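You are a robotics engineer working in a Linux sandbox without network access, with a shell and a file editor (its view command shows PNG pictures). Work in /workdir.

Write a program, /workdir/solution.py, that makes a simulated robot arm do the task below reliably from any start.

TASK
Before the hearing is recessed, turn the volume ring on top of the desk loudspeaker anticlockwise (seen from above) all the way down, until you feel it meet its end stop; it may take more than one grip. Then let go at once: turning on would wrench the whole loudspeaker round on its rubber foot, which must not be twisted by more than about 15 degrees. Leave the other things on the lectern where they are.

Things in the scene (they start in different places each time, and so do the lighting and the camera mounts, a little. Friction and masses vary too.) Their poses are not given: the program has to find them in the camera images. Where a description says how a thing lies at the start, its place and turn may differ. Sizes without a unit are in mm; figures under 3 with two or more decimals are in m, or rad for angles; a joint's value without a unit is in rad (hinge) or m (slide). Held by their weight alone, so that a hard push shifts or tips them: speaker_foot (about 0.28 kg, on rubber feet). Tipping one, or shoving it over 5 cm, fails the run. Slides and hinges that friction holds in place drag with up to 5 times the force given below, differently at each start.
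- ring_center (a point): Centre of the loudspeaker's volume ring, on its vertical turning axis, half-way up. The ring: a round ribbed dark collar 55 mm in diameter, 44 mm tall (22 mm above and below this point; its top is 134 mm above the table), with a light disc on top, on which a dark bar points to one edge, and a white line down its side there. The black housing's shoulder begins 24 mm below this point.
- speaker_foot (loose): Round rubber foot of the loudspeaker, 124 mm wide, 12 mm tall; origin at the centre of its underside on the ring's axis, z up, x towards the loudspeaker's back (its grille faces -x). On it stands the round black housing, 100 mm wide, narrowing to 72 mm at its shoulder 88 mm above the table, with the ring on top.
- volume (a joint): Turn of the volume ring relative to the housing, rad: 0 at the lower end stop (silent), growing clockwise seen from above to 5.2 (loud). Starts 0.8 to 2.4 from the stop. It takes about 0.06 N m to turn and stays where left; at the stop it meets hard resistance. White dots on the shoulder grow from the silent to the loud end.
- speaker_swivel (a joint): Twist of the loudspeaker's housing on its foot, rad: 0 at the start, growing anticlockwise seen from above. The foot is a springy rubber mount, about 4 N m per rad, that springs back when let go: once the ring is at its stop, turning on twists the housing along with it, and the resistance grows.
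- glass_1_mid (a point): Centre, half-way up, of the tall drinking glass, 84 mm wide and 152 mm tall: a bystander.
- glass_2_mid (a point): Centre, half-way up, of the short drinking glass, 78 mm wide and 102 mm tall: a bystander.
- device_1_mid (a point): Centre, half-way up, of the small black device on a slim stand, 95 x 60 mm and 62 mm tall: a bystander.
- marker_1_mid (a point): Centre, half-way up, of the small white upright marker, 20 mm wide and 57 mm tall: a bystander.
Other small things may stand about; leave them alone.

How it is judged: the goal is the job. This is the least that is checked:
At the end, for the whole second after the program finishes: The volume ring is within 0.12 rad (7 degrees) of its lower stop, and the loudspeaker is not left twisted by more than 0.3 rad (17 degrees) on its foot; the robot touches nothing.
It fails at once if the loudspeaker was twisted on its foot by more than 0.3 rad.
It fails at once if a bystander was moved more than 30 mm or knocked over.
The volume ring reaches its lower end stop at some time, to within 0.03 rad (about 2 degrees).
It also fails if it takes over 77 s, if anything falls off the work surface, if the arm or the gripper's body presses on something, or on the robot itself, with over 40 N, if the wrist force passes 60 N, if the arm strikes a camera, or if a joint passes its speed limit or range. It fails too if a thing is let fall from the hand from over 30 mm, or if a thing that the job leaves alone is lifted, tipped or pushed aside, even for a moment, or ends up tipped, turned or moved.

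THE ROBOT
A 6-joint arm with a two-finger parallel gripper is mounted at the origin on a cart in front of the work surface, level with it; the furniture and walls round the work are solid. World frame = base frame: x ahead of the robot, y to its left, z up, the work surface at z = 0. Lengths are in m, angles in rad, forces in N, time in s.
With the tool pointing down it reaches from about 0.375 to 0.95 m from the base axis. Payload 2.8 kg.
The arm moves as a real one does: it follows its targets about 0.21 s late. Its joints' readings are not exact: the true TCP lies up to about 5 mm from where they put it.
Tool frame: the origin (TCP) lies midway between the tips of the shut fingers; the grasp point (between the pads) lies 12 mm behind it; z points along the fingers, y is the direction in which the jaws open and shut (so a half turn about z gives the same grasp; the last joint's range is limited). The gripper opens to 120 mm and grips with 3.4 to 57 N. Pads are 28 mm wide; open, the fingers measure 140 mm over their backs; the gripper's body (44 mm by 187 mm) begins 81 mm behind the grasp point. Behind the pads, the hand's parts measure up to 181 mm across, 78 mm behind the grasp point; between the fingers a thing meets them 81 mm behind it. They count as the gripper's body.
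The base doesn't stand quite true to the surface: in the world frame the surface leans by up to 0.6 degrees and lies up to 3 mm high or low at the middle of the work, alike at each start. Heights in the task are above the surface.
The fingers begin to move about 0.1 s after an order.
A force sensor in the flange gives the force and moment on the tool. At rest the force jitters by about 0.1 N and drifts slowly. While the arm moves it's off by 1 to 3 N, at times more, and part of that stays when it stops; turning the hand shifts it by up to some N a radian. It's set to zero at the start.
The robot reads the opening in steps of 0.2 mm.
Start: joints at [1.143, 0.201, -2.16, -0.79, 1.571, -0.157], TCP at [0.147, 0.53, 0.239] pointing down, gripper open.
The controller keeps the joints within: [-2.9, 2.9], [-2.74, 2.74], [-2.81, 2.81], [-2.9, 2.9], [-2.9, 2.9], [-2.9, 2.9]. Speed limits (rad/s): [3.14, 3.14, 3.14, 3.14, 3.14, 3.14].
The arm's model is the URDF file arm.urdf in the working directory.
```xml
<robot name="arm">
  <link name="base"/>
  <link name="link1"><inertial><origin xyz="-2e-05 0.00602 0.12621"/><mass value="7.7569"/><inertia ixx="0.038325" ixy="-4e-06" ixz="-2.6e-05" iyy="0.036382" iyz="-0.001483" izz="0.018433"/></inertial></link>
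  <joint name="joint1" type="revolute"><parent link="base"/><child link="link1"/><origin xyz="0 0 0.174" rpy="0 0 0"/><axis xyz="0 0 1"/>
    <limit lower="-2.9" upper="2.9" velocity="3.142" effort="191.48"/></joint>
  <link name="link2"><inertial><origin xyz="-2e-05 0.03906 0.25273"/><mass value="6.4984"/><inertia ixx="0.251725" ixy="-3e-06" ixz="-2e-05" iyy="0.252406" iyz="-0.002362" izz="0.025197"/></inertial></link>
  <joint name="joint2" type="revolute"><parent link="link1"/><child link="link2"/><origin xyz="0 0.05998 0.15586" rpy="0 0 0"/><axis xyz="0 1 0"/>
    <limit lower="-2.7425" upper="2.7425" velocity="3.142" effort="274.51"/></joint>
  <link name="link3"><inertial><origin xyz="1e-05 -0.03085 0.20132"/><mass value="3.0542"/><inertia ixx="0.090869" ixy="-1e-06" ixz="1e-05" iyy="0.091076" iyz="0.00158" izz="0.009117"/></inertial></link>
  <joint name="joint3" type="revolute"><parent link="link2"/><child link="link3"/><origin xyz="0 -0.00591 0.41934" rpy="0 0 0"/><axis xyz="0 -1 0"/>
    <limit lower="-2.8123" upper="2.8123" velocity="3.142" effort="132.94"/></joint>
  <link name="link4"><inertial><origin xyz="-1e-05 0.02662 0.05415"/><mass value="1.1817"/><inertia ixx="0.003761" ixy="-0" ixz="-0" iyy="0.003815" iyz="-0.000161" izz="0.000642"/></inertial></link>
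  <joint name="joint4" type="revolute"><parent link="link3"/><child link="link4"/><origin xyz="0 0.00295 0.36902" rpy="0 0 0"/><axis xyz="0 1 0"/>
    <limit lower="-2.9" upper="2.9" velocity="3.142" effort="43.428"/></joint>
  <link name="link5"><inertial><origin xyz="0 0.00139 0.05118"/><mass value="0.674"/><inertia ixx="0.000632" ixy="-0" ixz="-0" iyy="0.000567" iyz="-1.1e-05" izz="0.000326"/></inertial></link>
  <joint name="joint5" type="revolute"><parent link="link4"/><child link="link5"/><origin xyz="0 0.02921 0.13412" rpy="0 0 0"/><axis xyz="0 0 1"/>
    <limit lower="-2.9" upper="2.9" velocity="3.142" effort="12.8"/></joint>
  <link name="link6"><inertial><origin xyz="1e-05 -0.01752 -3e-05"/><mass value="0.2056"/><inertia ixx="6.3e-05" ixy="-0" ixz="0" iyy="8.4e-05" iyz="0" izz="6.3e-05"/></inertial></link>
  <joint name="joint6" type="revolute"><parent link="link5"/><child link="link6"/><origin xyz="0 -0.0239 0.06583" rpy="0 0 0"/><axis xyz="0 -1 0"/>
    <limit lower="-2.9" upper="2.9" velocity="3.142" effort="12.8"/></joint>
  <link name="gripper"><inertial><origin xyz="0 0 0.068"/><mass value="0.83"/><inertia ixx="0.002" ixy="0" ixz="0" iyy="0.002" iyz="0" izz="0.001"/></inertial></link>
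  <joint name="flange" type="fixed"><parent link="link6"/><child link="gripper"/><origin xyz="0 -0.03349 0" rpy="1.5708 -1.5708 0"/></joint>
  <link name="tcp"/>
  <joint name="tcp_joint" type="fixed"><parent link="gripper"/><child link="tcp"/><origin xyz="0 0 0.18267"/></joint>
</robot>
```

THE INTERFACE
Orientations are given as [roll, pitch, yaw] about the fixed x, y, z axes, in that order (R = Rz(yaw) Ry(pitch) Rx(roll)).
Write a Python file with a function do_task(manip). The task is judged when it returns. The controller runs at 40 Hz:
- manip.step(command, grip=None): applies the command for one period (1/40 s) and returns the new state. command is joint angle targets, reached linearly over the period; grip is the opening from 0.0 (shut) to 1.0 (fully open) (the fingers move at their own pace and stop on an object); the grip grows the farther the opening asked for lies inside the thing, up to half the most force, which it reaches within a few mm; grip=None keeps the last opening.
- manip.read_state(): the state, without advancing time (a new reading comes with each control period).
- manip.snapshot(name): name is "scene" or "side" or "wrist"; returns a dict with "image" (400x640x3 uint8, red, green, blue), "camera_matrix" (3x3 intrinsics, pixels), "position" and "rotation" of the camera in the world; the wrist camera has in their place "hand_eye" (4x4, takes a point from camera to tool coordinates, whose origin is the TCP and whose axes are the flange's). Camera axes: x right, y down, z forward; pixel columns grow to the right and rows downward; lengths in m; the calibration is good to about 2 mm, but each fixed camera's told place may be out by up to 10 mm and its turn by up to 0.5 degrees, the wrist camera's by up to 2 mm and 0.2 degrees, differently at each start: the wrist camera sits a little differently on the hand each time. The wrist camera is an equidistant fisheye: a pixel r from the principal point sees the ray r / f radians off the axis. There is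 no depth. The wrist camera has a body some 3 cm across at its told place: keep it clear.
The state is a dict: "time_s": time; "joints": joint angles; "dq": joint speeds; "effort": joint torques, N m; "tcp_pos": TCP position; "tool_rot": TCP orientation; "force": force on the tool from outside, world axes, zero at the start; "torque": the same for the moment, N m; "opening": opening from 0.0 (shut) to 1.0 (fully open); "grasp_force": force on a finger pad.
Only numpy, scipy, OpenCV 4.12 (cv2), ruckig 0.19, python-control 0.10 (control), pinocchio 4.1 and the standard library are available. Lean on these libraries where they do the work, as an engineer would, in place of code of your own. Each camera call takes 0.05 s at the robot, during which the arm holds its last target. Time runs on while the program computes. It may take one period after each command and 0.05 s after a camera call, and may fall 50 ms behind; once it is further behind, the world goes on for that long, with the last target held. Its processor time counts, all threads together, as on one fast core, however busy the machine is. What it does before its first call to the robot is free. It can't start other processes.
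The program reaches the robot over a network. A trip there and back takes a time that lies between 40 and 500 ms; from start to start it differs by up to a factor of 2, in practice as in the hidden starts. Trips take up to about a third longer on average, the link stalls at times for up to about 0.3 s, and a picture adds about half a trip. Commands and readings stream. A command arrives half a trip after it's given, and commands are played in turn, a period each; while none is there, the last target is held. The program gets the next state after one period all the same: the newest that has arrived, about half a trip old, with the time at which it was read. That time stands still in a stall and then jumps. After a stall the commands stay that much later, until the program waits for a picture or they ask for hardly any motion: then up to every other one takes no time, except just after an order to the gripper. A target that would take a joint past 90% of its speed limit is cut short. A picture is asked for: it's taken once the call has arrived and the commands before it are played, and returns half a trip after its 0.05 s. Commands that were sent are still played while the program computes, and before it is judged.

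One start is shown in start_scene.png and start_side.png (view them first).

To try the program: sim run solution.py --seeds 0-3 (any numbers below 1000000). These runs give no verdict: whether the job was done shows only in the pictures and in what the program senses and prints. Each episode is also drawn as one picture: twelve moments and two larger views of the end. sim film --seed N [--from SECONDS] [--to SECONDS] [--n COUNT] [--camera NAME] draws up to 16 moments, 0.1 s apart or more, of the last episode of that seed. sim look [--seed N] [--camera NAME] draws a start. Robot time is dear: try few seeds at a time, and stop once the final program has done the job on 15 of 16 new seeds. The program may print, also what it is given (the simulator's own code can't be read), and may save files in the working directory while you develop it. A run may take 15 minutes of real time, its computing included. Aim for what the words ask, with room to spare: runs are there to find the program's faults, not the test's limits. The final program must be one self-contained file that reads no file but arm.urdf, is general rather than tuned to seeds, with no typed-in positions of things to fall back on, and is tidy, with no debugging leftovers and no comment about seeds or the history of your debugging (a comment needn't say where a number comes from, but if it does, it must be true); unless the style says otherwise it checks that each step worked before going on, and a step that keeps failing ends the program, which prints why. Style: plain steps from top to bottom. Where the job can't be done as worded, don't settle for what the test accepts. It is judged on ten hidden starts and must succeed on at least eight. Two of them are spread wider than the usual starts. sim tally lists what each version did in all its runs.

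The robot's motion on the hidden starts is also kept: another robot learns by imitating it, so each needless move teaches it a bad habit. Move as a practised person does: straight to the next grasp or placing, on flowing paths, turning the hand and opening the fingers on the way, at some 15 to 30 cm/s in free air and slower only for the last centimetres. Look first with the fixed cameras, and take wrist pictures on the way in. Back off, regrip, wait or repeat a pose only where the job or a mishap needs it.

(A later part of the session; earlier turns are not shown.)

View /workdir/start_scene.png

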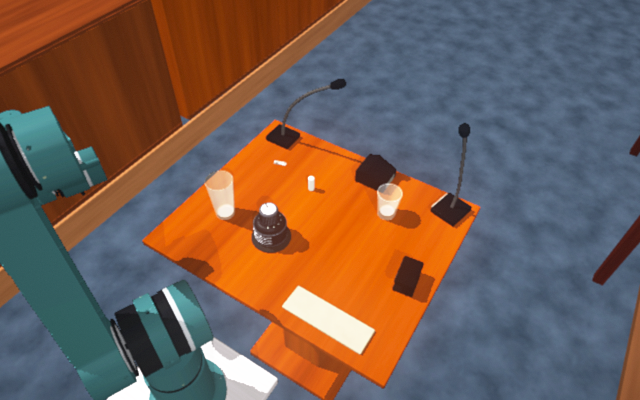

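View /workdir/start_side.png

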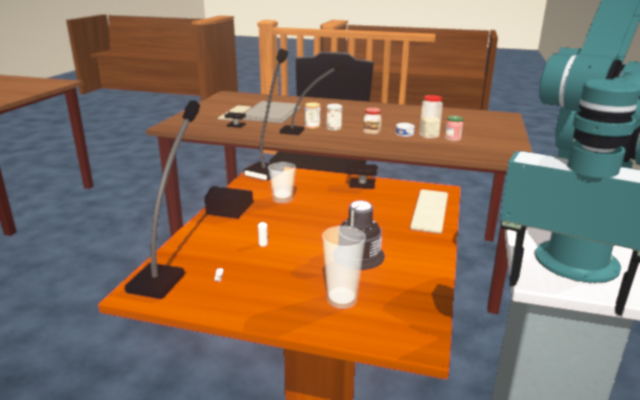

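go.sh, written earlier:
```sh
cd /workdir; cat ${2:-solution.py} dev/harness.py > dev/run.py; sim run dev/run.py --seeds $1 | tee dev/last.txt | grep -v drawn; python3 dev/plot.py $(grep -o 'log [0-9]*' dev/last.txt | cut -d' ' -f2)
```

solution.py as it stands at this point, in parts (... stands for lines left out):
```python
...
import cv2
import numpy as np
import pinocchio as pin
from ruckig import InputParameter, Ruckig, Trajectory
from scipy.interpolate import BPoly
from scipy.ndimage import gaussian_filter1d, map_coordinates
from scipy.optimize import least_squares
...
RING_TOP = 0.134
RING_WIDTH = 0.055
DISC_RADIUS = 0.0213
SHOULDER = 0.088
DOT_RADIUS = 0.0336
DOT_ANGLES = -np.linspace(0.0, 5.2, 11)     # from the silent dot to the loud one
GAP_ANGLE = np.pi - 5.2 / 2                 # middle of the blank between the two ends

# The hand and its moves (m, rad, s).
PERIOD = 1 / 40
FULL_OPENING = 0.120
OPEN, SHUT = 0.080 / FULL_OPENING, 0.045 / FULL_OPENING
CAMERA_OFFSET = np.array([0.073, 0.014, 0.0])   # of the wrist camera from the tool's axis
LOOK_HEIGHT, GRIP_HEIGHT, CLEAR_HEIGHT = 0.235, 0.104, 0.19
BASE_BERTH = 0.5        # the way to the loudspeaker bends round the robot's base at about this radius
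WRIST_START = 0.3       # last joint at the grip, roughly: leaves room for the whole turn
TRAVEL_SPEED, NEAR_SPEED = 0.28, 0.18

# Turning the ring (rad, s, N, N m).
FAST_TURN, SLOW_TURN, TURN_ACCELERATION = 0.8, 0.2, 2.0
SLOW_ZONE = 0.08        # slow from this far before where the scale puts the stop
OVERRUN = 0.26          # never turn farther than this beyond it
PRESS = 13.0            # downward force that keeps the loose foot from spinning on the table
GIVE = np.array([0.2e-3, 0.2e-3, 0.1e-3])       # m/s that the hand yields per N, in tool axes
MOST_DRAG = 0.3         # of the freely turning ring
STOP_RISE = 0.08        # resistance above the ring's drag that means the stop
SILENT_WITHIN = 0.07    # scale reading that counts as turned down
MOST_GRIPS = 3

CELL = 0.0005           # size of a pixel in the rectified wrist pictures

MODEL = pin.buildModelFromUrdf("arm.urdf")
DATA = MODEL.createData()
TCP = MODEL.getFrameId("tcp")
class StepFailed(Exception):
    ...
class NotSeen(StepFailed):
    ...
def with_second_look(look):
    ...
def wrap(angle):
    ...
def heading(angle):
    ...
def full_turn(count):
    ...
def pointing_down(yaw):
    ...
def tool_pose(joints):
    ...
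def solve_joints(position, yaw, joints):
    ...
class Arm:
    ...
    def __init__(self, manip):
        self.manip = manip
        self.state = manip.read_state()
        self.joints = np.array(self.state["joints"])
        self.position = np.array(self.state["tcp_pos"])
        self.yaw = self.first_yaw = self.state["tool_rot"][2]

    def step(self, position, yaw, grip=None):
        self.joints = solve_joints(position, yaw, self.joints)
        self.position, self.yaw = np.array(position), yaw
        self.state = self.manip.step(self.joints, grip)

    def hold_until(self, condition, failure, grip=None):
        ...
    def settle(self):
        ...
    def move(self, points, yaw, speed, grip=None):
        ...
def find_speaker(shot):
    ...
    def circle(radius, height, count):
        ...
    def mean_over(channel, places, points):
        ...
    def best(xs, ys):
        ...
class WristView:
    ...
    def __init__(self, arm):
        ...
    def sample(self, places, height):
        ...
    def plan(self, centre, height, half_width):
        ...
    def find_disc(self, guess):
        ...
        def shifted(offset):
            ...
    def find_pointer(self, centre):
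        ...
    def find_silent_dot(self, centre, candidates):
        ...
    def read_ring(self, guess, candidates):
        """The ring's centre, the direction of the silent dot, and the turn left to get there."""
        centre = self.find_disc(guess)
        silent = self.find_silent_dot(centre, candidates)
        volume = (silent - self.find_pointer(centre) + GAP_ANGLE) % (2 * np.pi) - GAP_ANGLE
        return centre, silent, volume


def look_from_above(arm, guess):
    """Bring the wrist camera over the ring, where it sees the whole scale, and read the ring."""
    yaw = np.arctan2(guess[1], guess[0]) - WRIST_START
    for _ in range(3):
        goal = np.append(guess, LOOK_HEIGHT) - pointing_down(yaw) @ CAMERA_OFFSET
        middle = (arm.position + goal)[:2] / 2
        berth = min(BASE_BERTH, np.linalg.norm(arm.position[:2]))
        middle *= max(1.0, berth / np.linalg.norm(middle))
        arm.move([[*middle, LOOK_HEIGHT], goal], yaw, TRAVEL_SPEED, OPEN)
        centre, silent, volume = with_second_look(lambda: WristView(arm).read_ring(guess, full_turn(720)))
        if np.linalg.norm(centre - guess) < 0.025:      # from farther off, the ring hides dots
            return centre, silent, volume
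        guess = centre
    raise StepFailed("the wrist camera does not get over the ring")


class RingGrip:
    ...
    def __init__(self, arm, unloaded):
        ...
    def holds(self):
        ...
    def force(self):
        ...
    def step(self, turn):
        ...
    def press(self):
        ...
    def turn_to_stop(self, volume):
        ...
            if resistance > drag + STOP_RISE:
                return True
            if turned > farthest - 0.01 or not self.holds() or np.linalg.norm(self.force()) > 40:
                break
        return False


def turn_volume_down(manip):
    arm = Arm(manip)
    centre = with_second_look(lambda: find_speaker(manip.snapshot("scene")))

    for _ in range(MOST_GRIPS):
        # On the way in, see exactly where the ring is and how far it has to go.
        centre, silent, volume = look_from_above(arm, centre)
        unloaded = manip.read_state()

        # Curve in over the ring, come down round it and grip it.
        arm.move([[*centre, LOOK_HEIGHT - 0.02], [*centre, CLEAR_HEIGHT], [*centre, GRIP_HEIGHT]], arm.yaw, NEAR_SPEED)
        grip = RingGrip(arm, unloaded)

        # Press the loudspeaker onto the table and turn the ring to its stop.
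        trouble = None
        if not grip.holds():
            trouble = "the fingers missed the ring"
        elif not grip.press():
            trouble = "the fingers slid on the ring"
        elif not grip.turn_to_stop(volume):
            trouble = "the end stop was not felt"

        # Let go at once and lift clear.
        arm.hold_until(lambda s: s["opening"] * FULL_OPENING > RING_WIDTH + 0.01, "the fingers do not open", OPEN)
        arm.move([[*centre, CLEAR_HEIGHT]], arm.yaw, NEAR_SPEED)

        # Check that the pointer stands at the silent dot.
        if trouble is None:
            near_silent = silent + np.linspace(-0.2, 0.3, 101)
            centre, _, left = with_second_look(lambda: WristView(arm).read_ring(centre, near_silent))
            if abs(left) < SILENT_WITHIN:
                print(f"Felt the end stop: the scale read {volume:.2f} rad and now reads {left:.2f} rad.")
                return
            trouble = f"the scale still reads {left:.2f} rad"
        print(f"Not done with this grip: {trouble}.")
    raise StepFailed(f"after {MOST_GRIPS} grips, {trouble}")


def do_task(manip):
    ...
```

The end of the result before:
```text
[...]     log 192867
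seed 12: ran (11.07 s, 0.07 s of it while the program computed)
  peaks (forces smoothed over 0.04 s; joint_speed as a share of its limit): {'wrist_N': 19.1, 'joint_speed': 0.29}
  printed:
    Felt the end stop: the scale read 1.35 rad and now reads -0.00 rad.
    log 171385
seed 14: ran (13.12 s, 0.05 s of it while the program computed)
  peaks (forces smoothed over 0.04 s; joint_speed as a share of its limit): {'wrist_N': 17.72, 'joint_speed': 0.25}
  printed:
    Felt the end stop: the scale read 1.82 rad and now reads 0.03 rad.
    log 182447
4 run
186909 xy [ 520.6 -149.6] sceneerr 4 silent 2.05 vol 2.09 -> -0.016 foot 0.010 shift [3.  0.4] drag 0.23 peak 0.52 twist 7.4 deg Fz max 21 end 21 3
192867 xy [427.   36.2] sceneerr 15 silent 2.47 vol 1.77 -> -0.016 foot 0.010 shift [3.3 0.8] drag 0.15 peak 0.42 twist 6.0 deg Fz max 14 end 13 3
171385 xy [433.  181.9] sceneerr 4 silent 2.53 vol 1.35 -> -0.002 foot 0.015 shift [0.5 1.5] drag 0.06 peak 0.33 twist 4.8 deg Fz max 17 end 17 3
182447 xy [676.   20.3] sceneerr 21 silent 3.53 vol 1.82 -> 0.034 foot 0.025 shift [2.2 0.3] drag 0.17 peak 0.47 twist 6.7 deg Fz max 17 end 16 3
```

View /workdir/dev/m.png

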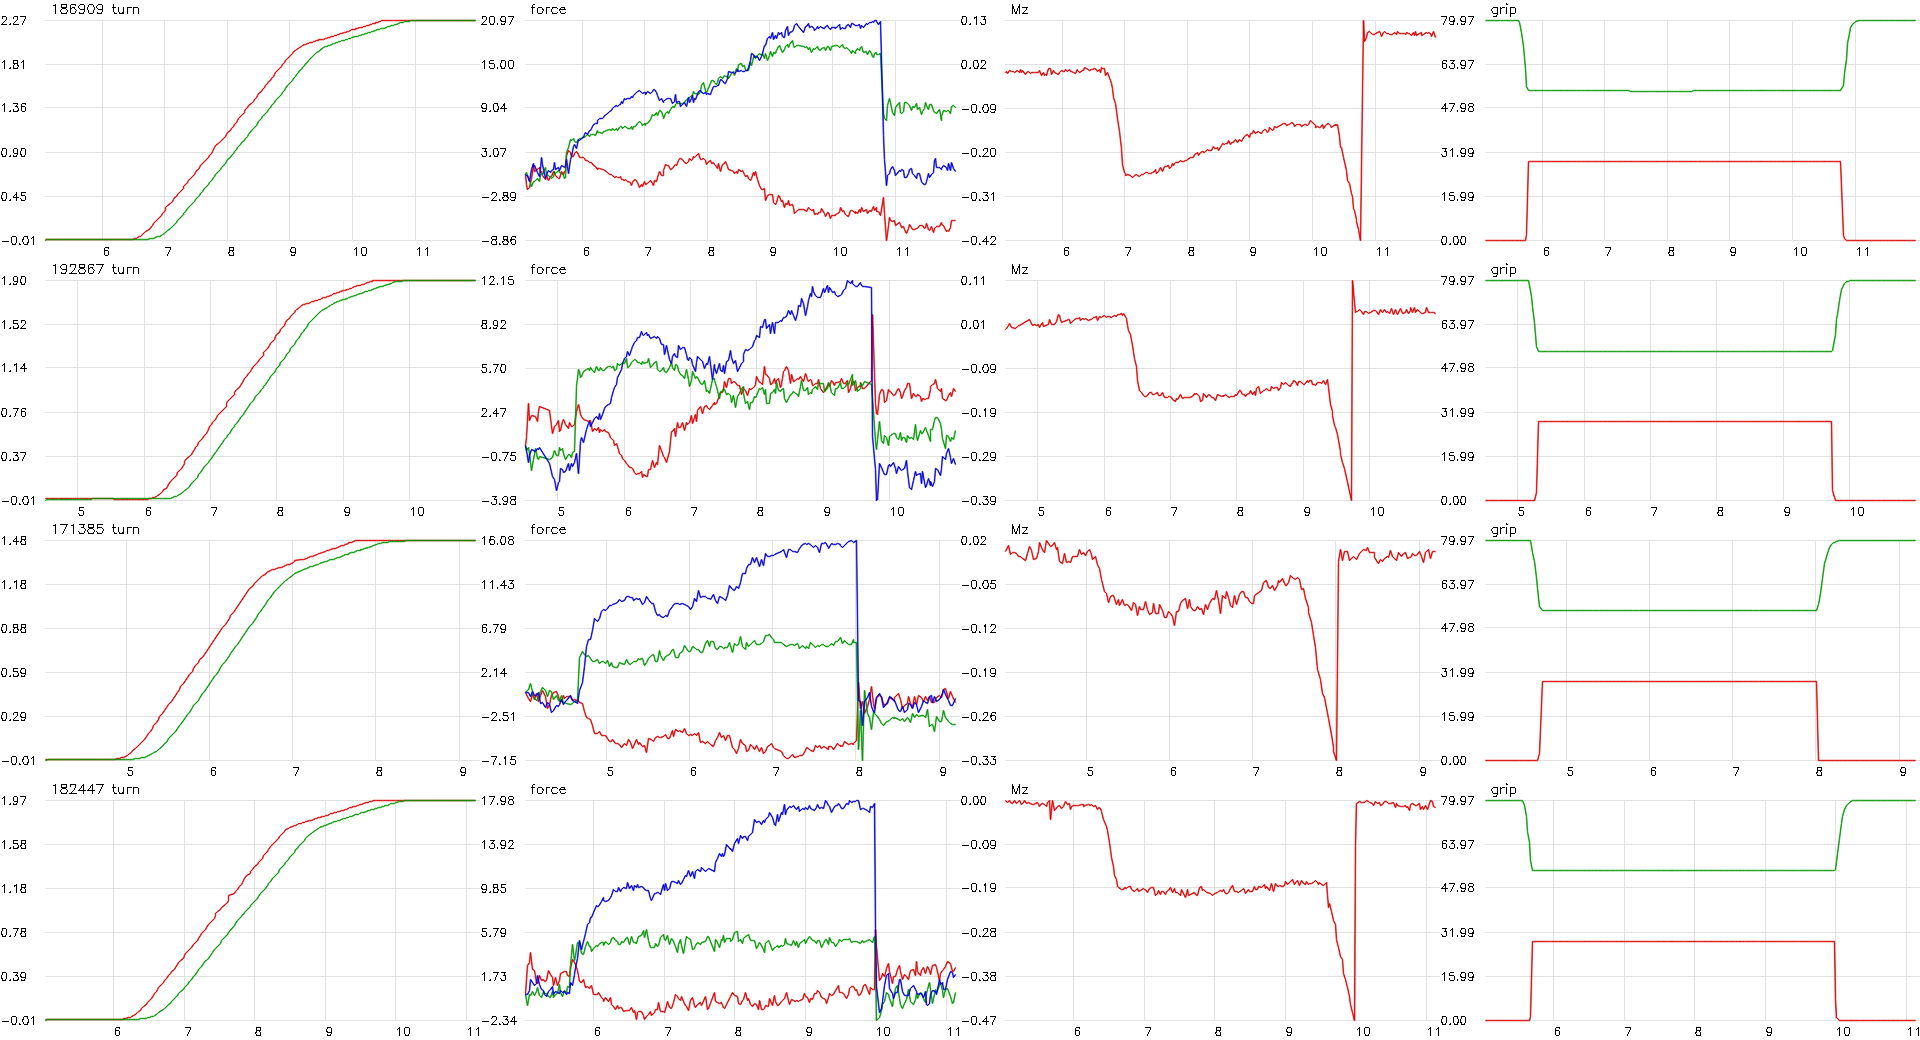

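```bash
cd /workdir; cat > dev/t4.py <<'E'
import sys,pickle; sys.path.insert(0,'/workdir')
from solution import *
np.set_printoptions(precision=2,suppress=True,linewidth=200)
for n in sys.argv[1:]:
    log,shots=pickle.load(open(f'dev/log_{n}.pkl','rb')); u=shots[1][2]
    i=[k for k,l in enumerate(log) if l[2]['grasp_force']>5]; p0=tool_pose(log[i[0]][0]).translation
    b=complex(*u['force'][:2])/(np.exp(1j*u['tool_rot'][2])-np.exp(1.3j)); m=complex(*u['torque'][:2])/(np.exp(1j*u['tool_rot'][2])-np.exp(1.3j)); print(n)
    for k in list(range(i[0],i[-1],20))+[i[-1],i[-1]+8]:
        q,_,s=log[k]; e=(np.exp(1j*s['tool_rot'][2])-np.exp(1j*u['tool_rot'][2])); d=b*e; dm=m*e
        print('%.1f yaw %.2f'%(s['time_s'],s['tool_rot'][2]),'cmd',(tool_pose(q).translation-p0)*1e3,'meas',(s['tcp_pos']-p0)*1e3,'F',s['force']-u['force']-[d.real,d.imag,0],'M',(s['torque']-u['torque'])[:2]-[dm.real,dm.imag])
E
python3 dev/t4.py 186909 192867 171385 182447
```

View /workdir/dev/m2.png

```text
186909
5.8 yaw -0.58 cmd [0. 0. 0.] meas [2.56 0.51 2.08] F [ 3.53  3.21 -0.45] M [ 0.73 -0.6 ]
6.3 yaw -0.58 cmd [ 0.28  0.43 -0.44] meas [2.74 0.34 1.94] F [1.11 5.23 6.95] M [ 1.09 -0.1 ]
6.8 yaw -0.57 cmd [ 0.23  1.01 -0.68] meas [2.89 0.28 1.9 ] F [-1.18  6.01  9.9 ] M [1.24 0.29]
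7.3 yaw -0.32 cmd [-0.34  1.6  -0.81] meas [2.95 0.59 1.9 ] F [-0.33  5.85  9.16] M [1.39 0.01]
7.8 yaw 0.07 cmd [-0.92  1.98 -1.  ] meas [2.86 1.11 1.91] F [2.13 7.03 9.15] M [ 1.67 -0.25]
8.3 yaw 0.45 cmd [-1.55  2.17 -1.12] meas [2.61 1.58 1.88] F [ 1.84  7.12 11.68] M [ 2.02 -0.01]
8.8 yaw 0.86 cmd [-2.26  2.11 -1.09] meas [2.13 1.86 1.82] F [ 2.43  7.6  15.43] M [2.29 0.57]
9.3 yaw 1.26 cmd [-2.83  2.15 -0.88] meas [1.56 1.77 1.79] F [ 0.06  8.51 19.48] M [2.17 1.07]
9.8 yaw 1.47 cmd [-3.06  2.67 -0.57] meas [1.27 1.62 1.79] F [ 0.16  7.71 19.21] M [1.87 0.99]
10.3 yaw 1.57 cmd [-3.33  3.14 -0.26] meas [1.12 1.55 1.81] F [ 1.    7.35 19.35] M [1.68 0.79]
10.8 yaw 1.66 cmd [-3.43  3.32 -0.11] meas [0.98 1.51 1.82] F [ 0.92  7.25 20.19] M [1.57 0.63]
11.0 yaw 1.69 cmd [-3.38  3.27  1.19] meas [-3.62  0.58 -1.39] F [ 0.39 -1.14 -0.09] M [-0.1 -0. ]
192867
5.3 yaw -0.18 cmd [0. 0. 0.] meas [1.4  1.55 1.14] F [ 1.2   5.9  -0.83] M [ 1.08 -0.26]
5.8 yaw -0.18 cmd [-0.06  0.58 -0.51] meas [1.56 1.48 1.01] F [-1.27  6.05  4.8 ] M [1.23 0.22]
6.3 yaw -0.18 cmd [-0.46  1.18 -0.77] meas [1.81 1.47 0.92] F [-3.91  6.38  9.35] M [1.29 0.86]
6.8 yaw 0.01 cmd [-1.28  1.44 -0.99] meas [1.6  1.48 0.93] F [-0.41  6.24  7.69] M [1.29 0.37]
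7.3 yaw 0.39 cmd [-1.89  1.32 -1.25] meas [1.45 1.44 0.94] F [0.08 4.22 7.75] M [1.27 0.04]
7.8 yaw 0.80 cmd [-2.24  0.9  -1.54] meas [1.34 1.34 0.93] F [1.1  3.92 7.96] M [1.25 0.1 ]
8.3 yaw 1.19 cmd [-2.35  0.37 -1.72] meas [1.28 1.15 0.93] F [ 1.25  4.34 10.29] M [1.12 0.5 ]
8.8 yaw 1.50 cmd [-2.25  0.44 -1.81] meas [1.32 0.89 0.96] F [ 1.22  3.18 12.38] M [0.93 0.75]
9.3 yaw 1.61 cmd [-2.21  0.57 -1.83] meas [1.39 0.8  0.96] F [ 0.92  3.35 12.62] M [0.86 0.8 ]
9.7 yaw 1.69 cmd [-2.2   0.62 -1.83] meas [1.42 0.76 0.97] F [ 1.08  3.52 12.84] M [0.84 0.78]
9.9 yaw 1.71 cmd [-2.17  0.62 -0.53] meas [-1.26  0.08 -1.15] F [-0.48 -0.22 -0.86] M [0.04 0.03]
171385
4.7 yaw 0.09 cmd [0. 0. 0.] meas [1.45 1.9  2.16] F [-0.95  4.9   2.03] M [0.91 0.25]
5.2 yaw 0.10 cmd [-0.46  0.38 -0.23] meas [1.79 1.9  2.02] F [-5.26  3.5  10.63] M [0.87 1.06]
5.7 yaw 0.37 cmd [-1.16  0.51 -0.36] meas [1.56 2.31 2.03] F [-4.01  4.76  9.08] M [1.23 0.9 ]
6.2 yaw 0.77 cmd [-1.77  0.52 -0.5 ] meas [1.07 2.83 2.03] F [-4.52  7.2  10.87] M [1.64 1.1 ]
6.7 yaw 1.17 cmd [-2.41  0.54 -0.57] meas [0.39 3.11 1.99] F [-5.65  7.24 14.41] M [1.78 1.67]
7.2 yaw 1.39 cmd [-3.05  1.07 -0.46] meas [-0.04  3.12  1.96] F [-6.44  7.89 16.08] M [1.69 1.96]
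7.7 yaw 1.48 cmd [-3.76  1.5  -0.29] meas [-0.27  3.04  1.95] F [-5.43  8.1  16.65] M [1.68 1.92]
8.0 yaw 1.54 cmd [-3.83  1.55 -0.27] meas [-0.41  2.98  1.95] F [-4.94  8.23 17.04] M [1.68 1.9 ]
8.2 yaw 1.56 cmd [-3.78  1.52  1.03] meas [-2.34 -0.82 -0.14] F [-1.01  0.96 -1.11] M [-0.04  0.05]
182447
5.7 yaw -0.24 cmd [0. 0. 0.] meas [1.53 1.18 2.29] F [1.91 4.07 0.31] M [ 1.1  -0.25]
6.2 yaw -0.24 cmd [-0.02  0.37 -0.38] meas [1.78 1.03 2.1 ] F [-2.05  4.14  8.18] M [0.92 0.53]
6.7 yaw -0.15 cmd [-0.43  0.72 -0.59] meas [1.88 1.05 2.08] F [-3.33  5.52  9.32] M [1.03 0.77]
7.2 yaw 0.20 cmd [-0.99  0.88 -0.79] meas [1.73 1.27 2.07] F [-1.71  4.43 10.  ] M [1.23 0.61]
7.7 yaw 0.60 cmd [-1.54  0.85 -0.92] meas [1.51 1.47 2.05] F [-1.24  4.11 10.86] M [1.39 0.84]
8.2 yaw 0.98 cmd [-2.03  0.67 -0.94] meas [1.23 1.51 2.01] F [-2.01  5.87 14.02] M [1.42 1.26]
8.7 yaw 1.37 cmd [-2.44  0.64 -0.83] meas [0.96 1.33 1.97] F [-2.28  5.15 17.03] M [1.22 1.56]
9.2 yaw 1.55 cmd [-2.75  0.92 -0.66] meas [0.84 1.19 1.97] F [-1.92  5.55 16.6 ] M [1.06 1.46]
9.7 yaw 1.65 cmd [-3.06  1.17 -0.47] meas [0.76 1.1  1.97] F [-1.82  5.45 17.25] M [0.98 1.28]
10.0 yaw 1.71 cmd [-3.06  1.17 -0.47] meas [0.74 0.99 1.94] F [3.82 3.95 5.54] M [ 0.72 -0.83]
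10.2 yaw 1.72 cmd [-2.98  1.14  1.77] meas [-3.09 -1.2  -1.67] F [-0.07  0.18  0.05] M [-0.05 -0.03]
```

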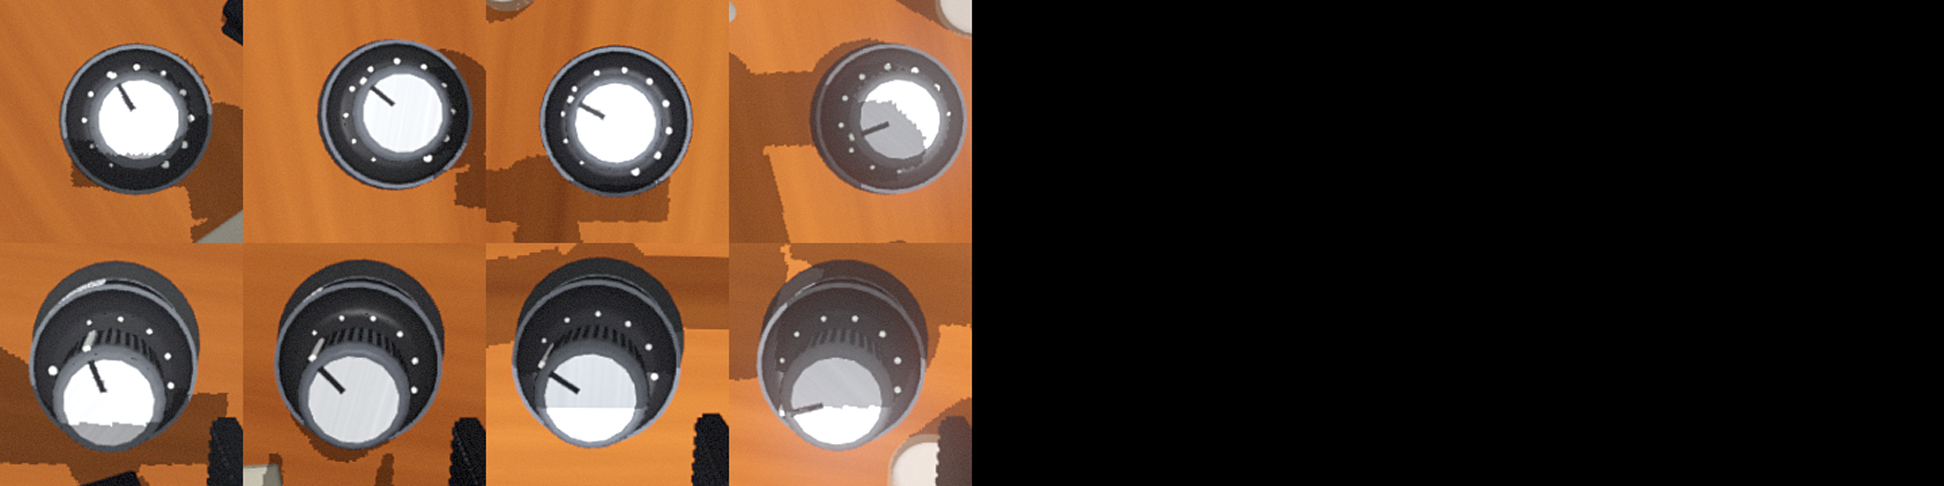

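```bash
cd /workdir; python3 - <<'E'
s=open('solution.py').read()
s=s.replace("self.yaw = self.first_yaw =","self.yaw =")
s=s.replace('''GIVE = np.array([0.2e-3, 0.2e-3, 0.1e-3])       # m/s that the hand yields per N, in tool axes
MOST_DRAG = 0.3         # of the freely turning ring
''','''PRESS_GAIN = 0.2e-3     # m/s of descent per N of missing press
MOST_DRAG = 0.35        # of the freely turning ring, with a margin
''').replace("SILENT_WITHIN = 0.07","SILENT_WITHIN = 0.08")
s=s.replace('''BASE_BERTH =''','''LOOK_SHORT = 0.012      # the camera stops this far short of the ring, to see its near side well
BASE_BERTH =''')
a=s.index('def look_from_above'); b=s.index('def turn_volume_down')
s=s[:a].rstrip()+'''

    def sees_scale_ends(self, centre, silent):
        """Whether the ring leaves the blank between the scale's ends in view."""
        return (centre - self.pose[:2, 3]) @ heading(silent + GAP_ANGLE) < 0.016


def look_from_above(arm, guess):
    """Bring the wrist camera over the ring, where it sees the scale all round, and read the ring."""
    bearing = np.arctan2(guess[1], guess[0])
    yaw = bearing - WRIST_START

    def look():
        view = WristView(arm)
        return view, *view.read_ring(guess, full_turn(720))

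    for _ in range(3):
        goal = np.append(guess - LOOK_SHORT * heading(bearing), LOOK_HEIGHT) - pointing_down(yaw) @ CAMERA_OFFSET
        middle = (arm.position + goal)[:2] / 2
        berth = min(BASE_BERTH, np.linalg.norm(arm.position[:2]))
        middle *= max(1.0, berth / np.linalg.norm(middle))
        arm.move([[*middle, LOOK_HEIGHT], goal], yaw, TRAVEL_SPEED, OPEN)
        view, centre, silent, volume = with_second_look(look)
        if view.sees_scale_ends(centre, silent):
            return centre, silent, volume
        guess = centre
    raise StepFailed("the ring keeps hiding the ends of its scale")


def holds_ring(state):
    return state["grasp_force"] > 5 and abs(state["opening"] * FULL_OPENING - RING_WIDTH) < 0.005


def grip_ring(arm):
    """Shut the fingers gently; True if they stop on the ring."""
    for opening in np.linspace(OPEN, SHUT, 12):
        arm.step(arm.position, arm.yaw, opening)
    arm.hold_until(lambda s: s["grasp_force"] > 15 or s["opening"] < SHUT + 0.02, "the fingers do not shut")
    return holds_ring(arm.state)


def step_pressing(arm, yaw, unloaded):
    """One period at this yaw, easing the height towards the wanted press; returns the press felt."""
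    press = arm.state["force"][2] - unloaded["force"][2]
    height = max(arm.position[2] + PRESS_GAIN * (press - PRESS) * PERIOD, GRIP_HEIGHT - 0.007)
    arm.step([*arm.position[:2], height], yaw)
    return press


def bear_down(arm, unloaded):
    """Press the held loudspeaker onto the table; True once most of the press is felt."""
    for _ in range(round(3.0 / PERIOD)):
        if step_pressing(arm, arm.yaw, unloaded) > PRESS / 2:
            return True
    return False


def turn_to_stop(arm, volume, unloaded):
    """Turn anticlockwise until the resistance rises; False if the turn ends without that."""
    from_yaw = arm.yaw
    farthest = min(max(volume, 0.0) + OVERRUN, arm.joints[5] - MODEL.lowerPositionLimit[5] - 0.06)
    turn = speed = 0.0
    history = []
    for _ in range(round((farthest / FAST_TURN + 4.0) / PERIOD)):
        to_slow = max(min(volume, farthest) - SLOW_ZONE - turn, 0.0)
        speed = min(speed + TURN_ACCELERATION * PERIOD, FAST_TURN,
                    np.sqrt(SLOW_TURN ** 2 + 2 * TURN_ACCELERATION * to_slow))
        turn = min(turn + speed * PERIOD, farthest)
        press = step_pressing(arm, from_yaw + turn, unloaded)

        turned = turn + wrap(arm.state["tool_rot"][2] - arm.yaw)
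        resistance = unloaded["torque"][2] - arm.state["torque"][2]
        history.append((turned, resistance))
        # The drag is that of the stretch just passed, leaving out the foot's winding up at first.
        passed = [r for angle, r in history if max(turned - 0.3, 0.2) < angle < turned - 0.06]
        drag = np.median(passed) if len(passed) >= 3 else MOST_DRAG
        if resistance > drag + STOP_RISE:
            return True
        if turned > farthest - 0.01 or not holds_ring(arm.state) or press > 3 * PRESS:
            break
    return False


'''+s[b:]
s=s.replace('''        grip = RingGrip(arm, unloaded)
''','').replace("Curve in over the ring, come down round it and grip it.","Curve in over the ring and come down round it.").replace("# Press the loudspeaker onto the table and turn","# Grip the ring, press the loudspeaker onto the table and turn")
s=s.replace("grip.holds()","grip_ring(arm)").replace("grip.press()","bear_down(arm, unloaded)").replace("grip.turn_to_stop(volume)","turn_to_stop(arm, volume, unloaded)")
open('solution.py','w').write(s)
E
bash dev/go.sh 0,14,20,23
```

View /workdir/dev/m.png

```text
seed 0: ran (13.95 s, 0.06 s of it while the program computed)
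  peaks (forces smoothed over 0.04 s; joint_speed as a share of its limit): {'wrist_N': 29.44, 'joint_speed': 0.25}
  printed:
    Felt the end stop: the scale read 2.09 rad and now reads -0.01 rad.
    log 186909
seed 14: ran (13.24 s, 0.06 s of it while the program computed)
  peaks (forces smoothed over 0.04 s; joint_speed as a share of its limit): {'wrist_N': 20.7, 'joint_speed': 0.25}
  printed:
    Felt the end stop: the scale read 1.82 rad and now reads 0.02 rad.
    log 182447
seed 20: ran (13.72 s, 0.06 s of it while the program computed)
  peaks (forces smoothed over 0.04 s; joint_speed as a share of its limit): {'wrist_N': 29.58, 'joint_speed': 0.28}
  printed:
    Felt the end stop: the scale read 1.46 rad and now reads -0.01 rad.
    log 198540
seed 23: ran (13.65 s, 0.05 s of it while the program computed)
  peaks (forces smoothed over 0.04 s; joint_speed as a share of its limit): {'wrist_N': 27.47, 'joint_speed': 0.25}
  printed:
    Felt the end stop: the scale read 1.85 rad and now reads -0.02 rad.
    log 193166
4 run
186909 xy [ 520.5 -149.5] sceneerr 4 silent 2.04 vol 2.09 -> -0.015 foot 0.020 shift [ 3.5 -0. ] drag 0.22 peak 0.50 twist 7.2 deg Fz max 26 end 11 3
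182447 xy [676.   20.2] sceneerr 21 silent 3.53 vol 1.82 -> 0.025 foot 0.025 shift [2.9 0.4] drag 0.16 peak 0.43 twist 6.1 deg Fz max 18 end 17 3
198540 xy [416.6 -41.8] sceneerr 12 silent 2.38 vol 1.46 -> -0.010 foot 0.095 shift [ 0.7 -1.2] drag 0.21 peak 0.33 twist 4.7 deg Fz max 27 end 3 3
193166 xy [619.8 115.2] sceneerr 10 silent 2.63 vol 1.85 -> -0.020 foot 0.015 shift [2.7 1.4] drag 0.11 peak 0.53 twist 7.6 deg Fz max 23 end 23 3
```

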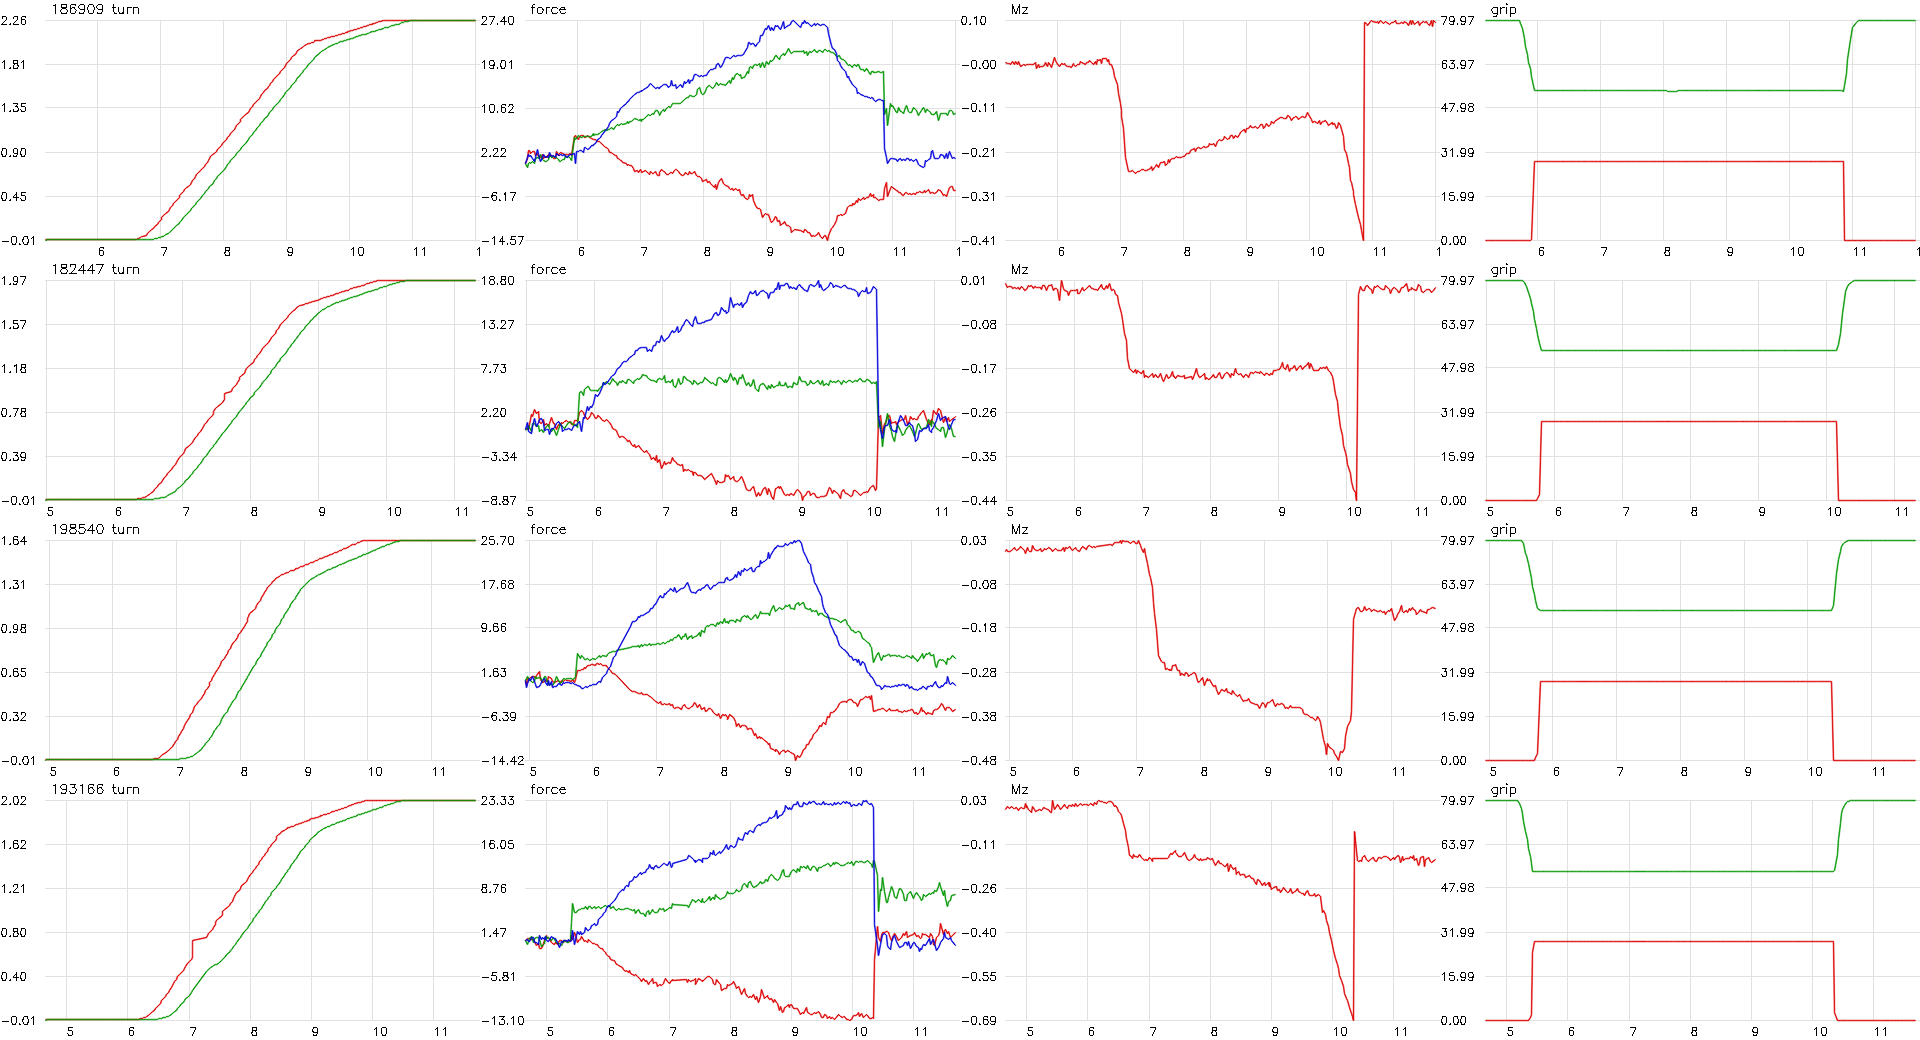

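```bash
cd /workdir; python3 - <<'E'
s=open('solution.py').read()
s=s.replace('''PRESS = 13.0            # downward force that keeps the loose foot from spinning on the table
PRESS_GAIN = 0.2e-3     # m/s of descent per N of missing press
''','''PRESS = (10.0, 26.0)    # band of downward force that keeps the loose foot from spinning on the table
PRESS_GAIN = 0.2e-3     # m/s of height change per N outside that band
PRESS_LIMIT = 38.0
''')
s=s.replace("(press - PRESS) * PERIOD","(press - np.clip(press, *PRESS)) * PERIOD").replace("> PRESS / 2","> PRESS[0] / 2").replace("3 * PRESS","PRESS_LIMIT")
s=s.replace("True once most of the press is felt","True once the press is building up").replace("0.8, 0.2, 2.0","0.8, 0.16, 2.0").replace("SLOW_ZONE = 0.08","SLOW_ZONE = 0.07")
open('solution.py','w').write(s)
s=open('dev/ana.py').read()
s=s.replace("    print(n,","""    an=np.unwrap([h['tool_rot'][2] for h in held]); an-=an[0]; r=-np.array([h['torque'][2] for h in held]); fr=[]
    for a,x in zip(an,r):
        m=(an>max(a-.3,.2))&(an<a-.06)
        if m.sum()>2 and a<v-0.02: fr.append(x-np.median(r[m]))
    print(n,'falserise %.3f'%max(fr),""")
open('dev/ana.py','w').write(s)
E
bash dev/go.sh 0,20,23,6
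```

View /workdir/dev/m.png

```text
seed 0: ran (14.12 s)
  peaks (forces smoothed over 0.04 s; joint_speed as a share of its limit): {'wrist_N': 25.18, 'joint_speed': 0.25}
  printed:
    Felt the end stop: the scale read 2.09 rad and now reads -0.02 rad.
    log 186909
seed 20: ran (13.62 s, 0.06 s of it while the program computed)
  peaks (forces smoothed over 0.04 s; joint_speed as a share of its limit): {'wrist_N': 25.02, 'joint_speed': 0.28}
  printed:
    Felt the end stop: the scale read 1.46 rad and now reads -0.00 rad.
    log 198540
seed 23: ran (13.72 s)
  peaks (forces smoothed over 0.04 s; joint_speed as a share of its limit): {'wrist_N': 21.8, 'joint_speed': 0.25}
  printed:
    Felt the end stop: the scale read 1.85 rad and now reads -0.02 rad.
    log 193166
seed 6: ran (14.12 s, 0.05 s of it while the program computed)
  peaks (forces smoothed over 0.04 s; joint_speed as a share of its limit): {'wrist_N': 30.61, 'joint_speed': 0.26}
  printed:
    Felt the end stop: the scale read 2.38 rad and now reads -0.01 rad.
    log 168305
4 run
186909 falserise 0.003 xy [ 520.5 -149.5] sceneerr 4 silent 2.04 vol 2.09 -> -0.020 foot 0.015 shift [3.7 0.1] drag 0.22 peak 0.48 twist 6.9 deg Fz max 23 end 22 3
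198540 falserise 0.032 xy [416.6 -41.8] sceneerr 12 silent 2.38 vol 1.46 -> -0.004 foot 0.005 shift [2.  0.5] drag 0.22 peak 0.46 twist 6.6 deg Fz max 23 end 22 3
193166 falserise 0.037 xy [619.8 115.2] sceneerr 10 silent 2.63 vol 1.85 -> -0.020 foot 0.015 shift [2.8 1.4] drag 0.12 peak 0.46 twist 6.6 deg Fz max 19 end 18 3
168305 falserise 0.038 xy [492.  -63.7] sceneerr 18 silent 2.72 vol 2.38 -> -0.014 foot 0.030 shift [3.3 0.5] drag 0.10 peak 0.36 twist 5.1 deg Fz max 27 end 20 3
```

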